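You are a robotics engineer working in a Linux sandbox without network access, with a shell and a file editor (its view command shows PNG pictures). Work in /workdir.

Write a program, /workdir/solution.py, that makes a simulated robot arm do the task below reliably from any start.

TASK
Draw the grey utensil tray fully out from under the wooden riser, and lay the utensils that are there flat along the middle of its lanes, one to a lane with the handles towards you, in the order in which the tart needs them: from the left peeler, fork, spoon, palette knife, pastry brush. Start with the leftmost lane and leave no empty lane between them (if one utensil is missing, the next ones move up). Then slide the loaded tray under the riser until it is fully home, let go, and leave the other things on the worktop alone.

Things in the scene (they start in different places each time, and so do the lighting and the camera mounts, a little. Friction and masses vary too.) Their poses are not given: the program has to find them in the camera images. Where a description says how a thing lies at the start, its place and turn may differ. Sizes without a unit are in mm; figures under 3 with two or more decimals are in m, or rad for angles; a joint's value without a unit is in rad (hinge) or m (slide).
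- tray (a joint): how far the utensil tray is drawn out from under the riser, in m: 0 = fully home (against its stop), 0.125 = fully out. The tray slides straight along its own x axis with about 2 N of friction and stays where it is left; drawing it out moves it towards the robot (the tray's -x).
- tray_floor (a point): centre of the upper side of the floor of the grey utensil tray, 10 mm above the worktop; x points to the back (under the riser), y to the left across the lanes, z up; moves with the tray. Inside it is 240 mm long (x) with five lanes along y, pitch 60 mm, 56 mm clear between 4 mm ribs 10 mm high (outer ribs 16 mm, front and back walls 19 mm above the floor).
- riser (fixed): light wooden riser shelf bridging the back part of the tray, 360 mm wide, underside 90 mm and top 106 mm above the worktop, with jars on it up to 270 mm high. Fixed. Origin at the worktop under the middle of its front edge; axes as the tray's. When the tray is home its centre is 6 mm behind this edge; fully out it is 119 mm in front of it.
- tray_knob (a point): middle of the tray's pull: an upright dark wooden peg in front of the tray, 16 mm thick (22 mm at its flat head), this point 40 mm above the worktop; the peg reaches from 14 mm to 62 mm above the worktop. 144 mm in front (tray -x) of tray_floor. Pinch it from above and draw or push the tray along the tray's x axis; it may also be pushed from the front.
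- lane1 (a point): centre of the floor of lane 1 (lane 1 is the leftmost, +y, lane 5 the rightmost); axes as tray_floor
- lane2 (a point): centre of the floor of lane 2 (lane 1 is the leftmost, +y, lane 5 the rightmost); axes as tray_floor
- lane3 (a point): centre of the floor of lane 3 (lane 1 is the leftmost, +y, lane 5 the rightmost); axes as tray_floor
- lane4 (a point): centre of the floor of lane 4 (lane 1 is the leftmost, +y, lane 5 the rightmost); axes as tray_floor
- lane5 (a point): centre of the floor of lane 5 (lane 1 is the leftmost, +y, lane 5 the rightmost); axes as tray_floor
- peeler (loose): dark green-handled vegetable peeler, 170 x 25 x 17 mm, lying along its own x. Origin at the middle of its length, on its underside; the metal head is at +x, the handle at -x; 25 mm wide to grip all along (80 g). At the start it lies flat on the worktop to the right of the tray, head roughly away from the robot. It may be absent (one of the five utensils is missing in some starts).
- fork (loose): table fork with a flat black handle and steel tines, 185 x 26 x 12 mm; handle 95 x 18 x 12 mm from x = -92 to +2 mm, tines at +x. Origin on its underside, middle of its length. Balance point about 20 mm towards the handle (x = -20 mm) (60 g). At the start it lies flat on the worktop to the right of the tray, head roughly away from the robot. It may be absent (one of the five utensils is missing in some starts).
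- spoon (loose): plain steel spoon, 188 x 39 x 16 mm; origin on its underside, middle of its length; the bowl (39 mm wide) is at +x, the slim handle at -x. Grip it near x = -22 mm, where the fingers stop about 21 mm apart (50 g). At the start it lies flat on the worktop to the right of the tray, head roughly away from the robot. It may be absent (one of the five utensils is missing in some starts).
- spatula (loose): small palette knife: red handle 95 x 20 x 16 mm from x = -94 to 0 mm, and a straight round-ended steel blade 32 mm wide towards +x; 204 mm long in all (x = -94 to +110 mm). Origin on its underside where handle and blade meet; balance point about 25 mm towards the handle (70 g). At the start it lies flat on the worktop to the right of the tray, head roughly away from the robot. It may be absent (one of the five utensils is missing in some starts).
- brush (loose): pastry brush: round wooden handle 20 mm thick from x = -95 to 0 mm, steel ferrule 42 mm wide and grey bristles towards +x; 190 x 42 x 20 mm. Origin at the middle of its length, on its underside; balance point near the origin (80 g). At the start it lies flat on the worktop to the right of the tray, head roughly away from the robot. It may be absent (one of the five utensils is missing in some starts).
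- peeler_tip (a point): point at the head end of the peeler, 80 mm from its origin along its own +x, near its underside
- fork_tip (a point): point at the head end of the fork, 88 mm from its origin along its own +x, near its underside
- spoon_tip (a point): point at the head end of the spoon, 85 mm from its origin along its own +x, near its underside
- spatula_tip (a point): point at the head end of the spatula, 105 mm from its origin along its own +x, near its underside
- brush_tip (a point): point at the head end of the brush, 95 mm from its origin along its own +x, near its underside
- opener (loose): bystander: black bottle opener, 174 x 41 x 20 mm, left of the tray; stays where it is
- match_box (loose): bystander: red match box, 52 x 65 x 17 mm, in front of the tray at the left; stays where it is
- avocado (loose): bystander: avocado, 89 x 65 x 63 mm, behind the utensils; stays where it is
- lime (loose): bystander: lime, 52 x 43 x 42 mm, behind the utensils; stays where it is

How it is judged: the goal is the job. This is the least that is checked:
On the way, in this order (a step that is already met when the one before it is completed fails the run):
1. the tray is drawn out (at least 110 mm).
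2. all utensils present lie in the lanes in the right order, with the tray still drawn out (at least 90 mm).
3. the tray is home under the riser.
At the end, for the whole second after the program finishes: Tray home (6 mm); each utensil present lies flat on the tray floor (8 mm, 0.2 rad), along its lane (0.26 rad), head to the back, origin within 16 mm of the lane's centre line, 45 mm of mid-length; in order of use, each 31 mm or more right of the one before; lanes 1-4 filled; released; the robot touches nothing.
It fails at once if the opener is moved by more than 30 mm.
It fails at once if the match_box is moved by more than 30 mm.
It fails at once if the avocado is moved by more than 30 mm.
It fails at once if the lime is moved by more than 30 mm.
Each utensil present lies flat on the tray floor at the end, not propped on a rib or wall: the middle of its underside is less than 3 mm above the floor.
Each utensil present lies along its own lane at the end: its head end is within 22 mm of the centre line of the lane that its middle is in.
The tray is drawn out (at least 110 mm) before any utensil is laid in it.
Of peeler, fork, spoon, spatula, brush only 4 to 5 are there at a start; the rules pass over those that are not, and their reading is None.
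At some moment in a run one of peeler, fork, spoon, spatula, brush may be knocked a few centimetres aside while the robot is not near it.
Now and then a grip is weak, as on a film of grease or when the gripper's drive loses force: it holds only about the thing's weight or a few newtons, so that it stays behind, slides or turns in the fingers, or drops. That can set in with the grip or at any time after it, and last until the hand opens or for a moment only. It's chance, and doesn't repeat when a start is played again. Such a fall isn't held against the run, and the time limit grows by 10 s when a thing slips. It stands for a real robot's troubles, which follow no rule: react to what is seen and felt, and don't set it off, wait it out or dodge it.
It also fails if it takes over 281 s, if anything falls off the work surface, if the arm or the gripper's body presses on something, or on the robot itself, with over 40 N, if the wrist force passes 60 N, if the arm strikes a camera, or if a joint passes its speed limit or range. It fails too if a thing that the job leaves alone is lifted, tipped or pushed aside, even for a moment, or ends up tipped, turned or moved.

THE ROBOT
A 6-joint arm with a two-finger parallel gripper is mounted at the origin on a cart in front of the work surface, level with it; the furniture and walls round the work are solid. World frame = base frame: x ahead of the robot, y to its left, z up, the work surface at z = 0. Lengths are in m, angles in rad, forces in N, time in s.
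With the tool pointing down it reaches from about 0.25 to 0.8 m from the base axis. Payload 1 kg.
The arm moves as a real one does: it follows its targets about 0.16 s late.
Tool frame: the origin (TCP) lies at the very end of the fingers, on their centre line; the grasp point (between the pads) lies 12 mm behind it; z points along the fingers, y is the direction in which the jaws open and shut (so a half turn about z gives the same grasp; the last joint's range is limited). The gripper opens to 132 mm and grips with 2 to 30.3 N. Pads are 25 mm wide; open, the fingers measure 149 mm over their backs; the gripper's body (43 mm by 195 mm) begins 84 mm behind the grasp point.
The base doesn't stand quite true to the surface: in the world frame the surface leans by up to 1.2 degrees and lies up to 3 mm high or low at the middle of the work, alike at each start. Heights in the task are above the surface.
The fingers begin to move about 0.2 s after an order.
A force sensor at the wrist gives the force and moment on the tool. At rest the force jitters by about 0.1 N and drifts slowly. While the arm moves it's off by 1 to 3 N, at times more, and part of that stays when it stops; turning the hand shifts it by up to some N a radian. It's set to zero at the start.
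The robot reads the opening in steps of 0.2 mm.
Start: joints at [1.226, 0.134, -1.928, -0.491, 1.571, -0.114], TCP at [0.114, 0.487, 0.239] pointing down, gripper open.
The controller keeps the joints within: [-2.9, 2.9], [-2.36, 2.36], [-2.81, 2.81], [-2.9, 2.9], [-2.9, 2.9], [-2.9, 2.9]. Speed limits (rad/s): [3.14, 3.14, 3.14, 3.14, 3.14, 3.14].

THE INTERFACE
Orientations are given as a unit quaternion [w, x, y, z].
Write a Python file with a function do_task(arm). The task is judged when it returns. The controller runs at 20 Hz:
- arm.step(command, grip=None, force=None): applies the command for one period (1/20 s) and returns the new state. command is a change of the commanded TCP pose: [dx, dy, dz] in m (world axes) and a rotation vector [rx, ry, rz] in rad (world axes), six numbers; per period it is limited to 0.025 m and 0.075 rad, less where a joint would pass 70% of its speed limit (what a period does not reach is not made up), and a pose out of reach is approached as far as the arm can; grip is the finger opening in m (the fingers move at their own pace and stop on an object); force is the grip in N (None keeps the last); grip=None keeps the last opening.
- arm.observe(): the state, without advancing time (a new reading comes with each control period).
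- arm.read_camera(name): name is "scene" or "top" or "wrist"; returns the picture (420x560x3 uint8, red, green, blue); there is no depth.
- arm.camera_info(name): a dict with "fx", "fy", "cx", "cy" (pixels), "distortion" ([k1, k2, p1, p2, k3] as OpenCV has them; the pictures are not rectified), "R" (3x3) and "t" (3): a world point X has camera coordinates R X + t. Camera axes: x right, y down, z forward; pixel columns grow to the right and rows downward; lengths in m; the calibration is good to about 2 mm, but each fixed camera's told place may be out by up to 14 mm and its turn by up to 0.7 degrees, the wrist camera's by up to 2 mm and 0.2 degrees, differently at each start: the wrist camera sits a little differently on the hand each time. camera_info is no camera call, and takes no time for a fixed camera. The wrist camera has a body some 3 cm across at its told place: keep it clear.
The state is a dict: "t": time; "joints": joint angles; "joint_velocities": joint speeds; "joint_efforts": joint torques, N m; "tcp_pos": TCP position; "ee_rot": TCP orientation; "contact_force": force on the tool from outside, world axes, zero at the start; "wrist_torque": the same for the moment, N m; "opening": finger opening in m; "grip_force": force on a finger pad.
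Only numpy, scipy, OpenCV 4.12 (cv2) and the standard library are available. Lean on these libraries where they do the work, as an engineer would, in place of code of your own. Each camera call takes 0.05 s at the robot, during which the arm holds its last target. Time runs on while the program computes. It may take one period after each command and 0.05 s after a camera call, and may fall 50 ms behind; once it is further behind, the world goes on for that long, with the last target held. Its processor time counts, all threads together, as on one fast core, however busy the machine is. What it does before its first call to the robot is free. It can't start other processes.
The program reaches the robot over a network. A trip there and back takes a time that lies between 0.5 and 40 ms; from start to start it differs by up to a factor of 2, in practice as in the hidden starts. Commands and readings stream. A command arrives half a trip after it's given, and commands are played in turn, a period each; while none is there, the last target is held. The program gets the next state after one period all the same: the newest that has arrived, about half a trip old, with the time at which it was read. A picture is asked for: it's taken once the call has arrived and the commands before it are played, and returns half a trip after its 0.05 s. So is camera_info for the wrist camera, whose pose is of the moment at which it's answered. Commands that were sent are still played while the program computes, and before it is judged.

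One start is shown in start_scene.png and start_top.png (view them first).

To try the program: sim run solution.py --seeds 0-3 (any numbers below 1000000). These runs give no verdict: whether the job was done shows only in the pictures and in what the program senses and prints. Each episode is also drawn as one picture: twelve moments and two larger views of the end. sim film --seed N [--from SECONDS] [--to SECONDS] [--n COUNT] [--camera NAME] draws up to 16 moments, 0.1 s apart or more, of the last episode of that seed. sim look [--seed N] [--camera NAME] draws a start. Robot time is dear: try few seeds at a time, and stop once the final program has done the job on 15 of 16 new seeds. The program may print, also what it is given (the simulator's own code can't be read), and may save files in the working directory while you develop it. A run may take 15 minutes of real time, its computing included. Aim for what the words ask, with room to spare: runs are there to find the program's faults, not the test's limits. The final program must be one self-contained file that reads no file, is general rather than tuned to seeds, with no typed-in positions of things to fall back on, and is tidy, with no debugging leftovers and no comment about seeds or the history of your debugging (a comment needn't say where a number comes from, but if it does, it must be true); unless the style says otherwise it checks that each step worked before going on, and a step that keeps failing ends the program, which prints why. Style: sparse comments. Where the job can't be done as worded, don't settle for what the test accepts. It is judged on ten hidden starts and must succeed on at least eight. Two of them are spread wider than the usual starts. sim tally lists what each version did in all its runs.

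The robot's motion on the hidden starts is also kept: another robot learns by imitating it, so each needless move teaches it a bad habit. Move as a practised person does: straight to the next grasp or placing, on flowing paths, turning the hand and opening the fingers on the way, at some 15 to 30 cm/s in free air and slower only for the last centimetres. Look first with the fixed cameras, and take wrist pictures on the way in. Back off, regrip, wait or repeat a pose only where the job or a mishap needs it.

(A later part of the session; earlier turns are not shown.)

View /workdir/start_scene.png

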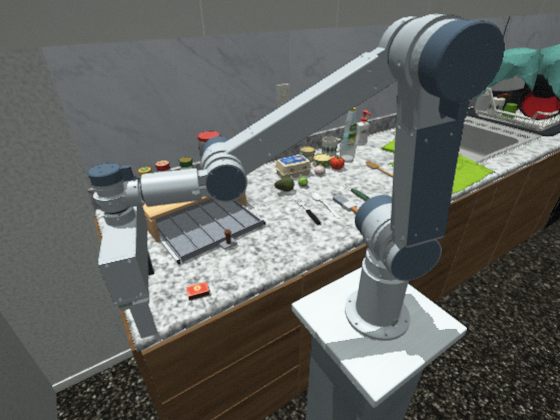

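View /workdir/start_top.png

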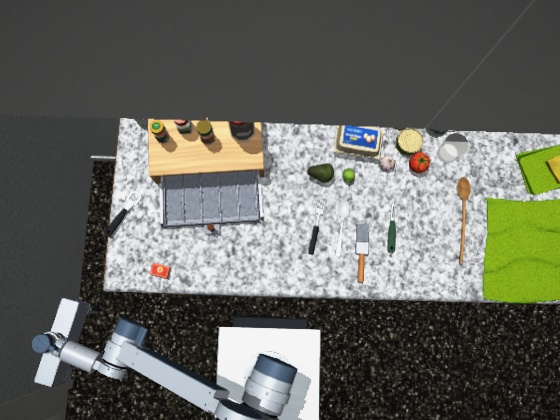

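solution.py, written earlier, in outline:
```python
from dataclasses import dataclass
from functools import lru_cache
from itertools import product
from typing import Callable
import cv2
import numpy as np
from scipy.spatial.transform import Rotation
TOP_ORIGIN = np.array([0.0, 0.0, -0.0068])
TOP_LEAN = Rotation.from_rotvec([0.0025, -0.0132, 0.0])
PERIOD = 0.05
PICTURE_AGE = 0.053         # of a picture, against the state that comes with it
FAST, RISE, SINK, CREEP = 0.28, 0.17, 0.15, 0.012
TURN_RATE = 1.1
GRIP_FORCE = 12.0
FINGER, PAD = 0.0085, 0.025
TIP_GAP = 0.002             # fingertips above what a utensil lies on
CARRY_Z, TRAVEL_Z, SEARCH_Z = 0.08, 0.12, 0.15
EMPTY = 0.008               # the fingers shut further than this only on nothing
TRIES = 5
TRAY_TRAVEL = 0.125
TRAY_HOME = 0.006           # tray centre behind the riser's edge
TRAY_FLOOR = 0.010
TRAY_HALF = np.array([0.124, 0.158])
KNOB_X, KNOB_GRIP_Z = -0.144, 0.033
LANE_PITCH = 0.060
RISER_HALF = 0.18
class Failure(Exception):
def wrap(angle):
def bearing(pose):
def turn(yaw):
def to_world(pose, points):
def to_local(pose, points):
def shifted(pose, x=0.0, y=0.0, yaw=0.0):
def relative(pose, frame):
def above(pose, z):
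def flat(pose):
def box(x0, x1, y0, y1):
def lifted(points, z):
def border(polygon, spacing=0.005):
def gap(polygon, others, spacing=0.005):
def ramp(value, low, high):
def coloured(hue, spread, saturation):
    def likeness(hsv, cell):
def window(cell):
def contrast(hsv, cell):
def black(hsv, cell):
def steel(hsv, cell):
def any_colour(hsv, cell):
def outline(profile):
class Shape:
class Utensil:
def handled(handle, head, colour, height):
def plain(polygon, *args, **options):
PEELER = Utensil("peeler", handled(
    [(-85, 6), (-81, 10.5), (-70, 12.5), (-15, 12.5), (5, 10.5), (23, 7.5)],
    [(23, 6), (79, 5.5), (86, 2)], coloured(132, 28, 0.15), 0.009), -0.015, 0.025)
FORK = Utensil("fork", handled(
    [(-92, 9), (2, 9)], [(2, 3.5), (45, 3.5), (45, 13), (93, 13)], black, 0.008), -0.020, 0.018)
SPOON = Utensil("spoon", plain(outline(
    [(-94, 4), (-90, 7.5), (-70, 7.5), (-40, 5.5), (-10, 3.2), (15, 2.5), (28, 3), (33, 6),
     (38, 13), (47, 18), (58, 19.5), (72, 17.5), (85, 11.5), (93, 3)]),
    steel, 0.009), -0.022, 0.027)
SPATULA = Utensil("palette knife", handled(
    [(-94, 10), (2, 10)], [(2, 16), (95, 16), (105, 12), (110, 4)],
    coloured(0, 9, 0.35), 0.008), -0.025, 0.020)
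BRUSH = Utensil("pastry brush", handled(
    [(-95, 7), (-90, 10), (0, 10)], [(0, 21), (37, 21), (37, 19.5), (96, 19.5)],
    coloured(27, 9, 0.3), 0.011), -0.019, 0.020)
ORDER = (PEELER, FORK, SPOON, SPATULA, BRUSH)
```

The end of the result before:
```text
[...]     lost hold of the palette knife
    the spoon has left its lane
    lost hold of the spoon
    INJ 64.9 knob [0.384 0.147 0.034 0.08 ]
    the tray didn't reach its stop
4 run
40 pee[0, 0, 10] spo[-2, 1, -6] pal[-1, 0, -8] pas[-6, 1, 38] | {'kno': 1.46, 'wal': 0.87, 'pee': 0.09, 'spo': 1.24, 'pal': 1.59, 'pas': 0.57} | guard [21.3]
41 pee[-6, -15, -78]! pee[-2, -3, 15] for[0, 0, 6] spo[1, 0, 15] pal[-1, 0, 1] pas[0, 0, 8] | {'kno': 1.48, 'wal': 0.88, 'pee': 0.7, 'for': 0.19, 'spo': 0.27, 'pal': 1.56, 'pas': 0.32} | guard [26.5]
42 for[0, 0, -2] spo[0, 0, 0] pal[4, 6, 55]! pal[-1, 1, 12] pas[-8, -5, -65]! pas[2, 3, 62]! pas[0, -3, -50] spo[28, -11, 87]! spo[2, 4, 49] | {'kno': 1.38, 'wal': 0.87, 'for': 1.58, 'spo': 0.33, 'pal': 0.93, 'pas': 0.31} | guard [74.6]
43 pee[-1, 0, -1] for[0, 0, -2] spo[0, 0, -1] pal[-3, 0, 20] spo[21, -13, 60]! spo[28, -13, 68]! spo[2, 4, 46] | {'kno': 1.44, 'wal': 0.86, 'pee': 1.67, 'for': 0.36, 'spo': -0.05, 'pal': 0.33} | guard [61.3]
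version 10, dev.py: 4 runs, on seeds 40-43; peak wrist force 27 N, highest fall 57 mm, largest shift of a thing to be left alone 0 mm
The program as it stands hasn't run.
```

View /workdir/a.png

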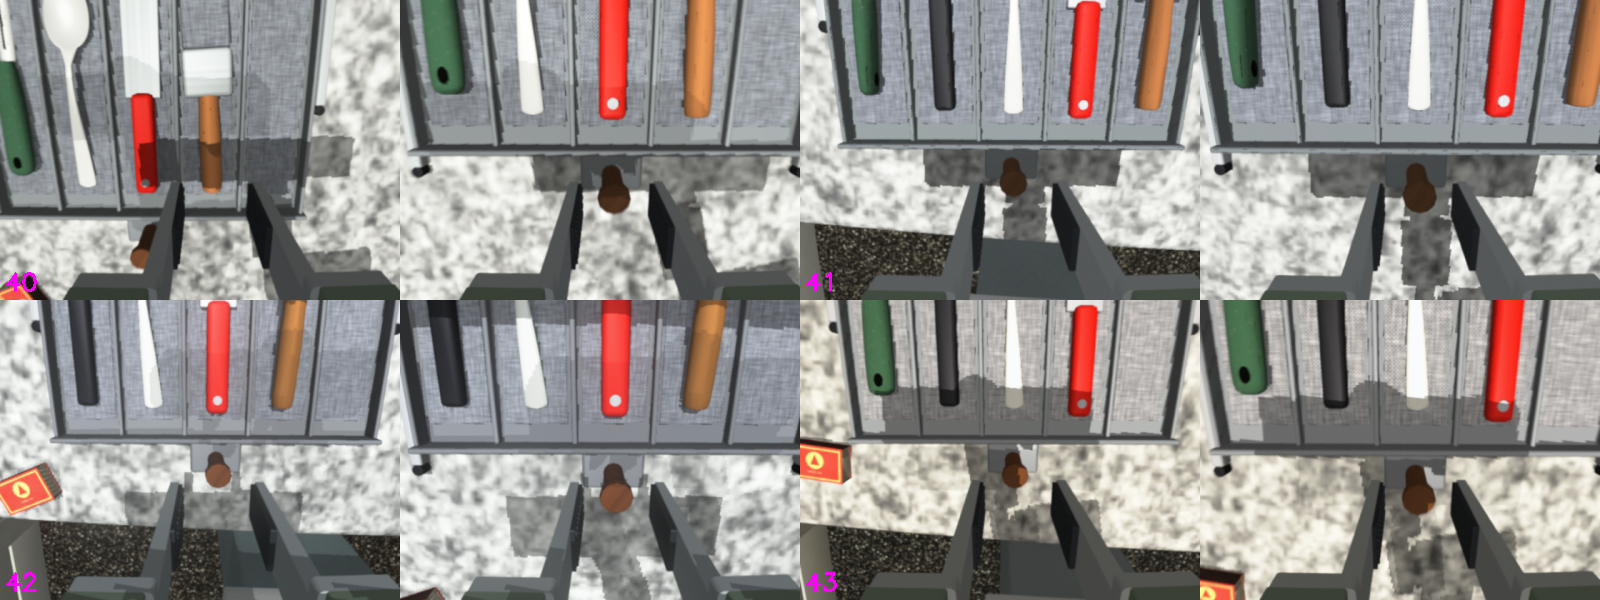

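```bash
cd /workdir; python3 an.py 41 e | awk '$1+0>8 && $1+0<32'; python3 an.py 41 p 8 32; cp a.png b.png; python3 an.py 42 e | awk '$1+0>44'; python3 an.py 42 p 44 80
```

View /workdir/b.png

View /workdir/a.png

```text
8.05-8.45 close -> 0.020485
8.45-9.25 run_to_stop 0.125 [0.3753 0.124  0.0746] -> True
9.25-9.51 let_go 0.042 -> None
10.01-11.88 sight peeler -> None
11.88-12.69 lower 7.0 -> False
11.88-13.09 pick peeler -> (-0.015, False)
12.69-13.09 close -> 0.024823
13.09-13.64 carry peeler -0.015 [0.4806 0.2231 0.0764] False -> False
13.64-14.44 sight peeler -> None
14.44-15.26 lower 7.0 -> False
14.44-15.66 pick peeler -> (-0.015, False)
15.26-15.66 close -> 0.024823
15.66-18.23 carry peeler -0.015 [0.4806 0.2231 0.0764] False -> False
17.66-18.11 lower 7.0 16.757025447543736 -> False
18.11-18.11 sight_in_hand peeler -0.015 -> None
18.11-18.23 lower 7.0 -> False
18.23-19.27 sight peeler -> None
19.27-22.58 lower 4.0 -> False
19.27-23.03 pick peeler -> (-0.015, True)
22.58-23.03 close -> 0.022654
23.03-26.50 carry peeler -0.015 [0.4806 0.2231 0.0764] True -> True
23.73-24.18 lower 7.0 22.54304951685014 -> False
24.18-24.18 sight_in_hand peeler -0.015 -> (-0.015, 0.0, 0.0)
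24.18-26.50 lower 7.0 -> True
26.50-26.78 let_go 0.027352 peeler -> None
27.38-30.00 sight fork -> None
30.00-30.82 lower 7.0 -> False
30.00-31.22 pick fork -> (-0.02, False)
30.82-31.22 close -> 0.017834
31.22-33.12 carry fork -0.02 [0.4851 0.1633 0.0764] False -> False
44.08-46.10 carry pastry brush -0.019 [0.4896 0.1327 0.0448] False -> False
45.53-45.98 lower 7.0 43.94864268840052 -> False
45.98-45.98 sight_in_hand pastry brush -0.019 -> (np.float64(-0.0041541675478219955), 0.0, np.float64(0.0))
45.98-46.10 lower 7.0 -> False
46.10-48.11 sight pastry brush -> None
48.11-51.02 lower 4.0 -> False
48.11-51.38 pick pastry brush -> (-0.019, True)
51.02-51.38 close -> 0.019039
51.38-55.09 carry pastry brush -0.019 [0.4896 0.1327 0.0448] True -> True
52.08-52.52 lower 7.0 50.02159270240189 -> False
52.52-52.52 sight_in_hand pastry brush -0.019 -> (-0.019, 0.0, 0.0)
52.52-55.09 lower 7.0 -> False
55.09-55.39 let_go 0.029039000000000002 pastry brush -> None
55.99-56.96 sight pastry brush -> None
56.96-59.92 lower 4.0 -> False
56.96-60.27 pick pastry brush -> (-0.05499999999999999, True)
59.92-60.27 close -> 0.020003
60.27-63.99 carry pastry brush -0.05499999999999999 [0.4896 0.1327 0.0448] True -> True
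60.98-61.42 lower 7.0 58.69304951684883 -> False
61.42-61.42 sight_in_hand pastry brush -0.05499999999999999 -> (-0.05499999999999999, 0.0, 0.0)
61.42-63.99 lower 7.0 -> False
63.99-64.29 let_go 0.030003000000000002 pastry brush -> None
64.89-65.91 slide_tray 0.0 -> False
65.91-68.09 sight spoon -> None
68.09-70.86 lower 4.0 -> False
68.09-71.26 pick spoon -> (-0.07, True)
70.86-71.26 close -> 0.025064
71.26-74.58 carry spoon -0.07 [0.4852 0.2527 0.0448] True -> True
71.96-72.41 lower 7.0 69.19304951684825 -> False
72.41-72.41 sight_in_hand spoon -0.07 -> (-0.07, 0.0, 0.0)
72.41-74.58 lower 7.0 -> True
74.58-74.88 let_go 0.031208 spoon -> None
75.47-83.22 slide_tray 0.0 -> True
76.49-77.26 lower 7.0 -> False
77.26-77.66 close -> 0.020726
77.66-79.01 run_to_stop 0.0 [-0.4907  0.5188 -0.0453] -> False
79.01-79.31 let_go 0.042 -> None
80.16-81.17 lower 7.0 -> False
81.17-81.58 close -> 0.020485
81.58-82.42 run_to_stop 0.0 [0.123  0.1203 0.2281] -> True
82.42-82.72 let_go 0.042 -> None
```

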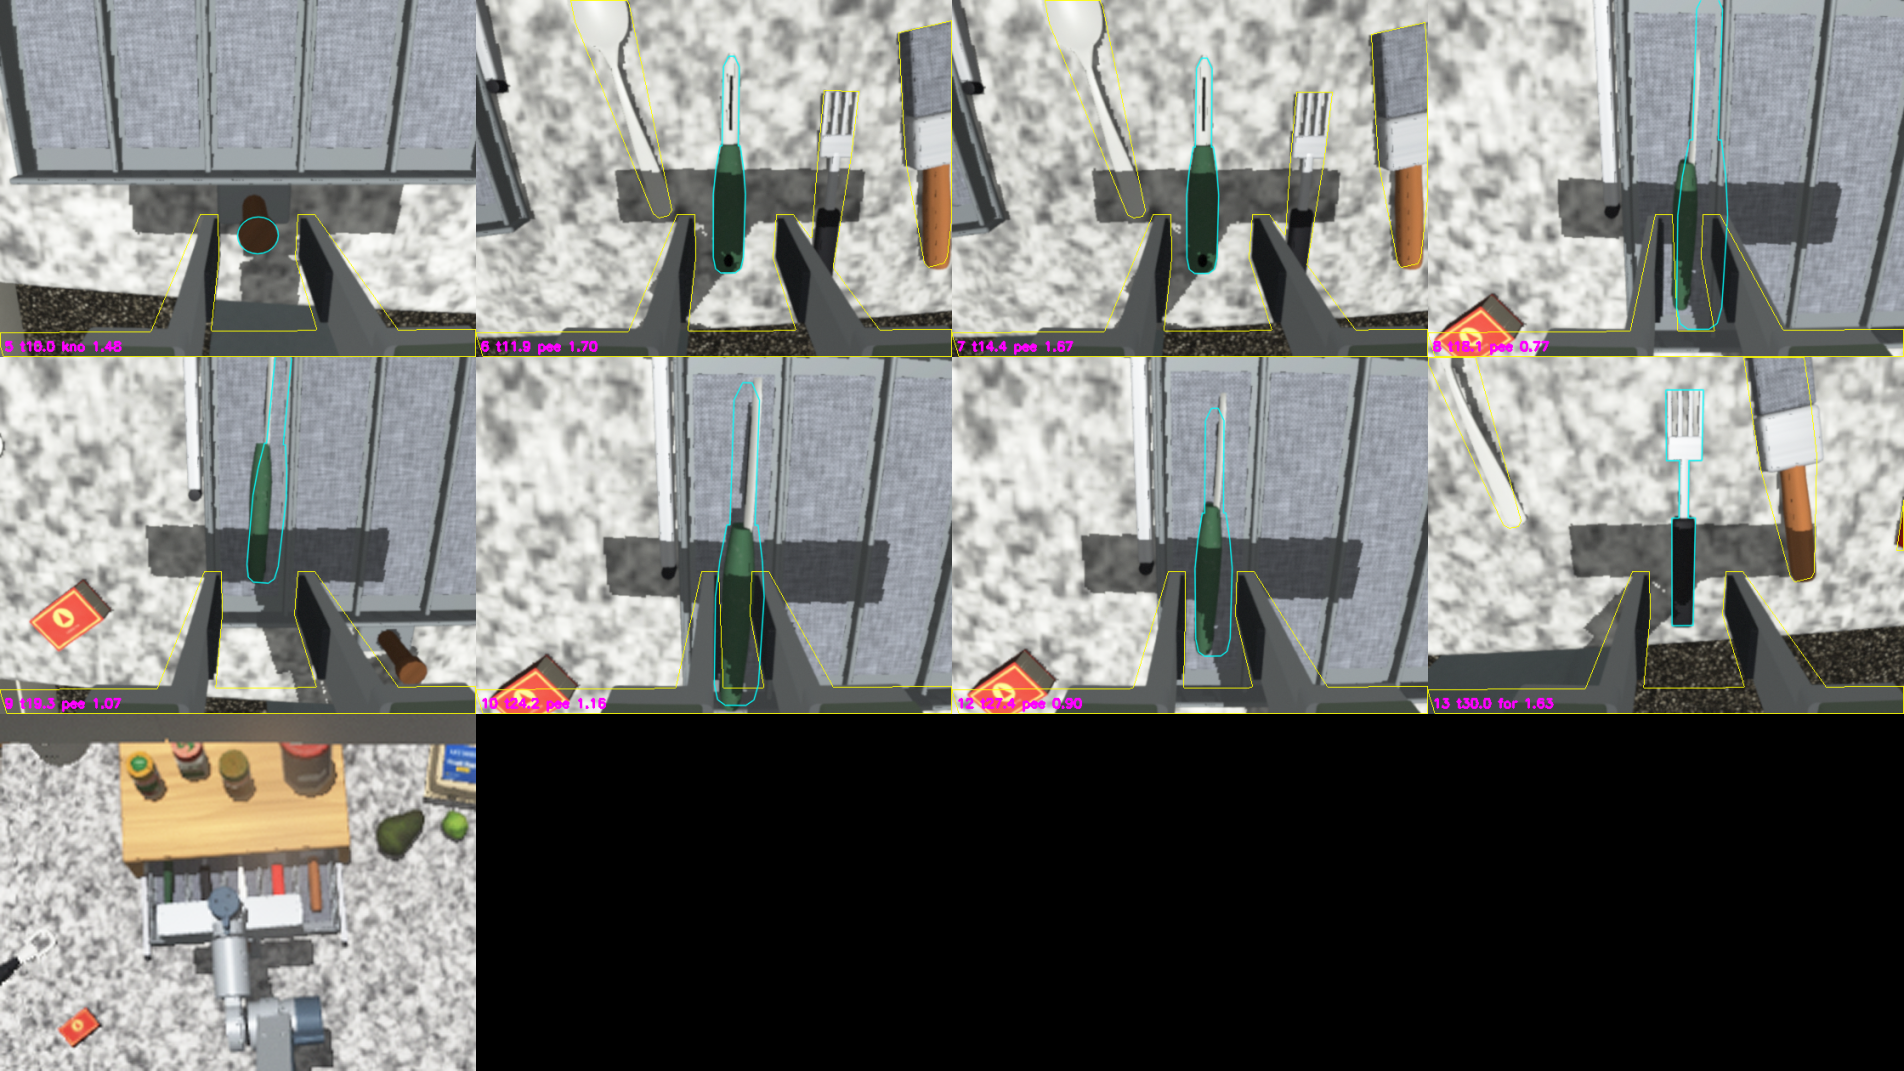

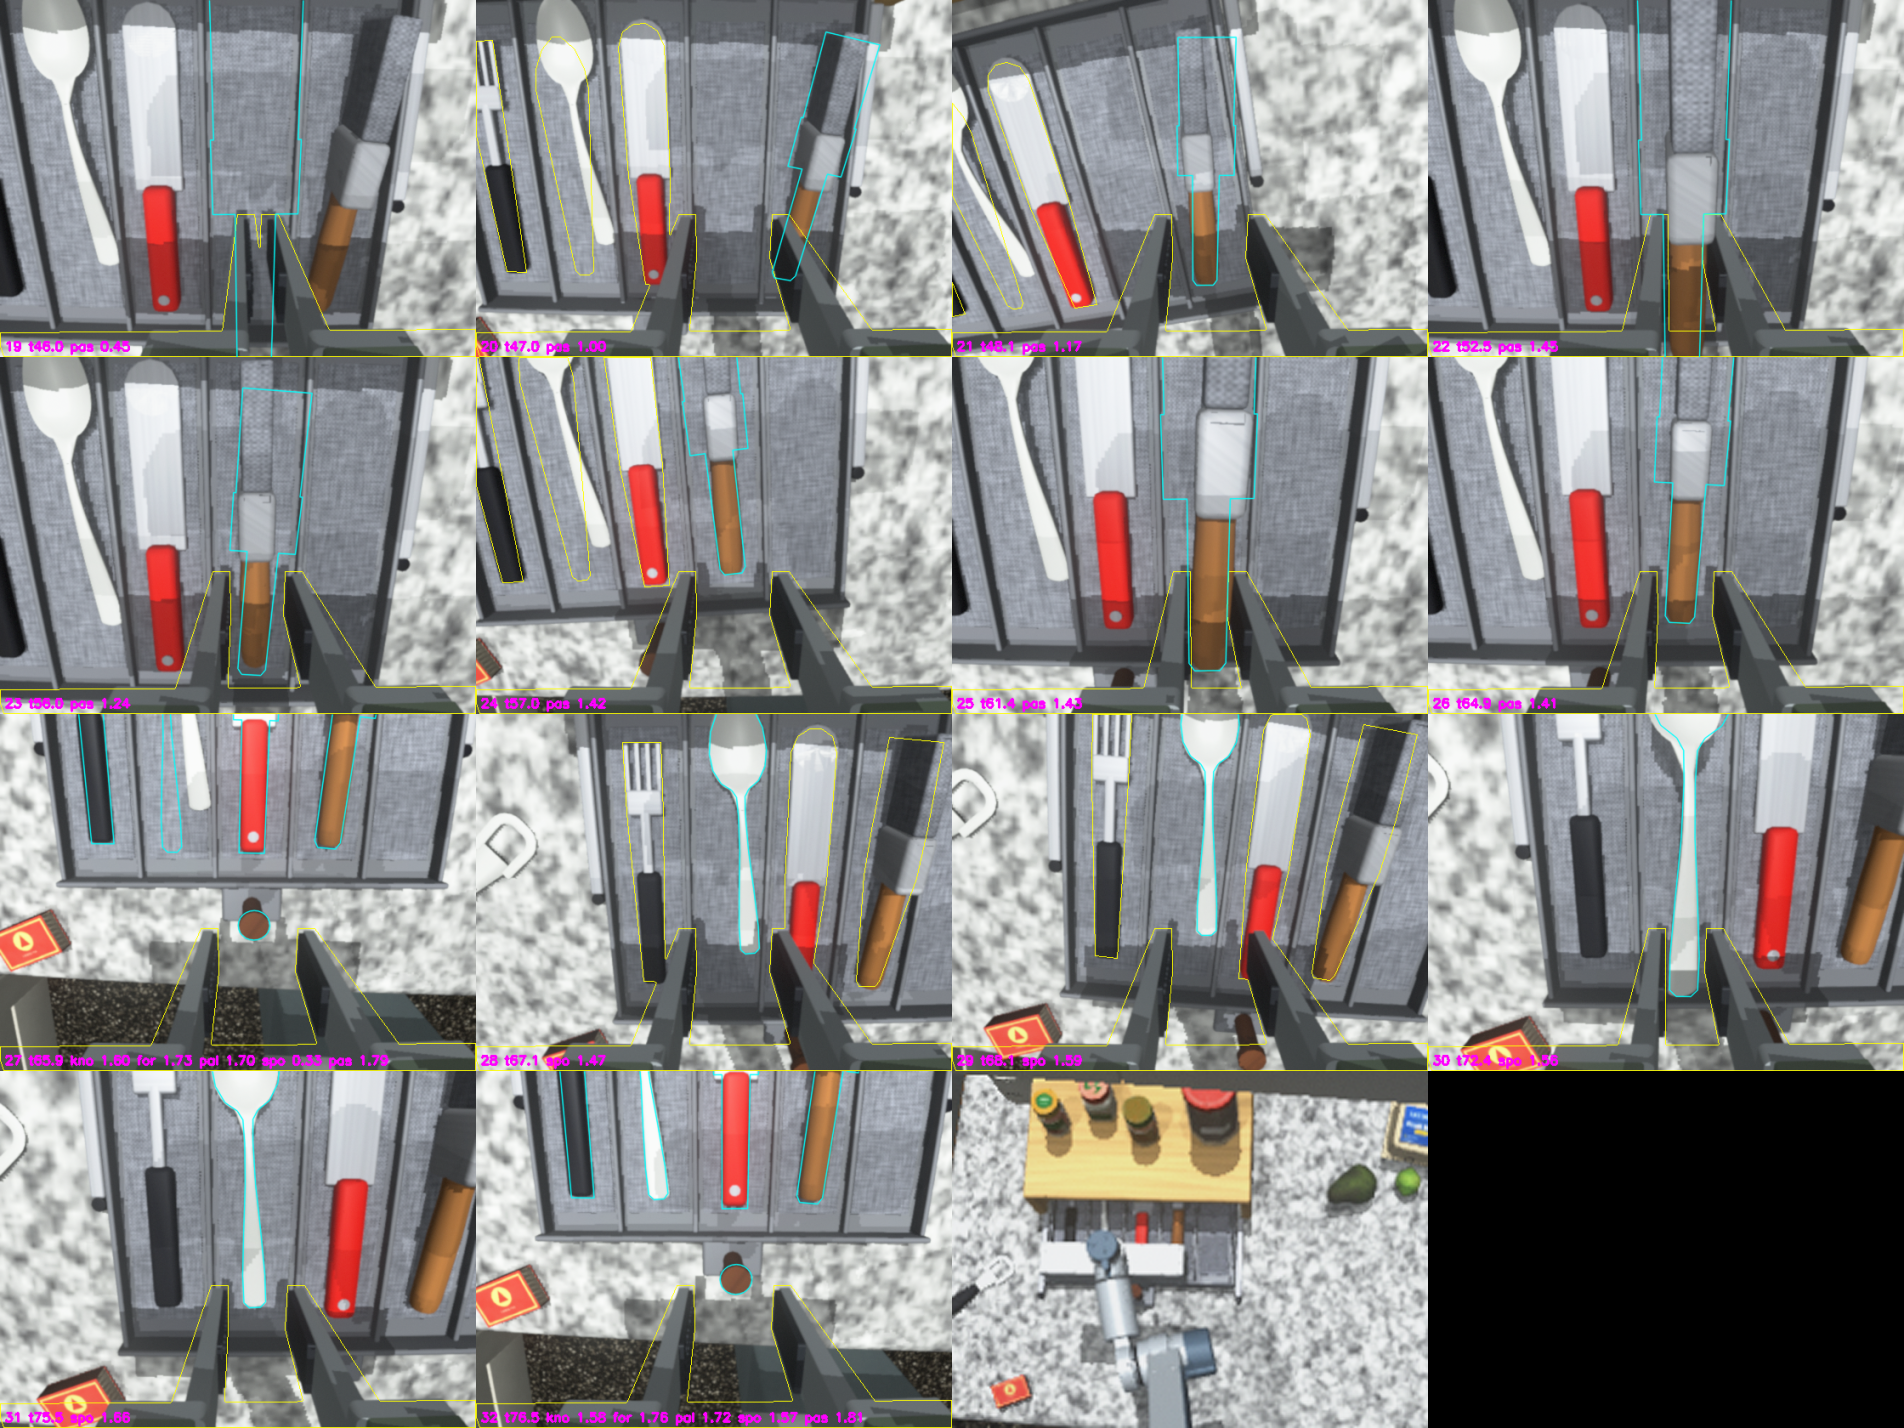

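```bash
cd /workdir; cat > ev6.py <<'E'
from solution import *
import pickle,glob
E={'peeler':handled([(-85,5),(-80,8),(0,8),(23,5)],[(23,2),(86,2)],PEELER.shape.colour,.014),
'fork':handled([(-92,6),(2,6)],[(2,2),(93,2)],black,.014),
'palette knife':handled([(-94,8),(2,8)],[(2,1.5),(110,1.5)],SPATULA.shape.colour,.016),
'pastry brush':handled([(-95,7),(-90,10),(0,10)],[(0,10),(37,10),(37,7),(96,7)],BRUSH.shape.colour,.024)}
U={u.name:u for u in ORDER};rows=[]
for f in sorted(glob.glob('r/s*.pkl')):
    L=pickle.load(open(f,'rb'));best={}
    for k,n,g,re,c,fl,p,s,t in L['finds']:
        if n in E and c==.001 and fl in(0,.01) and s>best.get((k,n),[.85])[0]: best[k,n]=(s,p,fl)
    for (k,n),(s,p,fl) in best.items():
        pic=L['pics'][k];v=View(*pic[1:5],(MEDIUM,FINE));v.usable=pic[5]
        rows.append((round(v.best(E[n],p,(.012,.01,.12),fl)[1]-s,2),round(s,2),f[3:-4],k,n))
rows.sort(reverse=True);print(len(rows))
for r in rows[:24]: print(r)
print(sorted(r[1:] for r in rows)[:16])
E
python3 ev6.py; python3 an.py 41 e | grep -E "search|sight |carry"; python3 an.py 41 p 32 78
```

View /workdir/a.png

```text
137
(0.6, 0.9, '41', 12, 'peeler')
(0.48, 1.07, '41', 9, 'peeler')
(0.23, 1.18, '43', 9, 'fork')
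(0.17, 1.17, '42', 21, 'pastry brush')
(0.13, 1.24, '42', 23, 'pastry brush')
(0.11, 1.42, '42', 24, 'pastry brush')
(0.08, 1.0, '42', 20, 'pastry brush')
(0.04, 1.22, '43', 19, 'palette knife')
(-0.03, 1.41, '42', 26, 'pastry brush')
(-0.14, 1.3, '41', 15, 'fork')
(-0.17, 1.37, '35', 11, 'fork')
(-0.18, 1.61, '36', 11, 'fork')
(-0.21, 1.6, '43', 10, 'fork')
(-0.28, 1.67, '30', 4, 'peeler')
(-0.28, 1.63, '24', 8, 'fork')
(-0.29, 1.66, '12', 16, 'fork')
(-0.29, 1.63, '12', 19, 'fork')
(-0.29, 1.59, '15', 4, 'peeler')
(-0.3, 1.65, '36', 8, 'fork')
(-0.3, 1.58, '42', 7, 'fork')
(-0.31, 1.69, '42', 17, 'palette knife')
(-0.31, 1.64, '32', 11, 'fork')
(-0.31, 1.63, '41', 13, 'fork')
(-0.31, 1.61, '33', 4, 'fork')
[(0.9, '41', 12, 'peeler'), (1.0, '42', 20, 'pastry brush'), (1.07, '41', 9, 'peeler'), (1.17, '42', 21, 'pastry brush'), (1.18, '43', 9, 'fork'), (1.22, '43', 19, 'palette knife'), (1.24, '42', 23, 'pastry brush'), (1.3, '41', 15, 'fork'), (1.37, '35', 11, 'fork'), (1.41, '42', 26, 'pastry brush'), (1.42, '42', 24, 'pastry brush'), (1.45, '15', 11, 'fork'), (1.46, '41', 34, 'pastry brush'), (1.47, '16', 23, 'pastry brush'), (1.48, '35', 18, 'pastry brush'), (1.5, '0', 20, 'pastry brush')]
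10.01-11.88 sight peeler -> None
13.09-13.64 carry peeler -0.015 [0.4806 0.2231 0.0764] False -> False
13.64-14.44 sight peeler -> None
15.66-18.23 carry peeler -0.015 [0.4806 0.2231 0.0764] False -> False
18.23-19.27 sight peeler -> None
23.03-26.50 carry peeler -0.015 [0.4806 0.2231 0.0764] True -> True
27.38-30.00 sight fork -> None
31.22-33.12 carry fork -0.02 [0.4851 0.1633 0.0764] False -> False
33.12-37.82 sight fork -> None
34.02-35.22 search fork -> [ 0.4327 -0.1014 -0.0504]
39.04-41.76 carry fork -0.02 [0.4851 0.1633 0.0764] False -> True
42.62-44.49 sight spoon -> None
45.71-47.11 carry spoon -0.022 [0.4907 0.1036 0.0764] False -> False
47.11-51.78 sight spoon -> None
48.01-49.21 search spoon -> [ 0.4792 -0.1168  0.1581]
53.00-55.58 carry spoon -0.022 [0.4907 0.1036 0.0764] False -> True
56.44-59.31 sight palette knife -> None
60.52-61.02 carry palette knife -0.025 [0.4868 0.0431 0.0764] False -> False
61.02-61.88 sight palette knife -> None
63.09-66.76 carry palette knife -0.025 [0.4868 0.0431 0.0764] False -> True
67.62-69.90 sight pastry brush -> None
71.12-72.97 carry pastry brush -0.019 [ 0.4989 -0.0162  0.0764] False -> False
72.97-77.51 sight pastry brush -> None
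73.92-75.18 search pastry brush -> [ 0.4573 -0.1323  0.2141]
78.72-80.94 carry pastry brush -0.019 [ 0.4989 -0.0162  0.0764] False -> True
```

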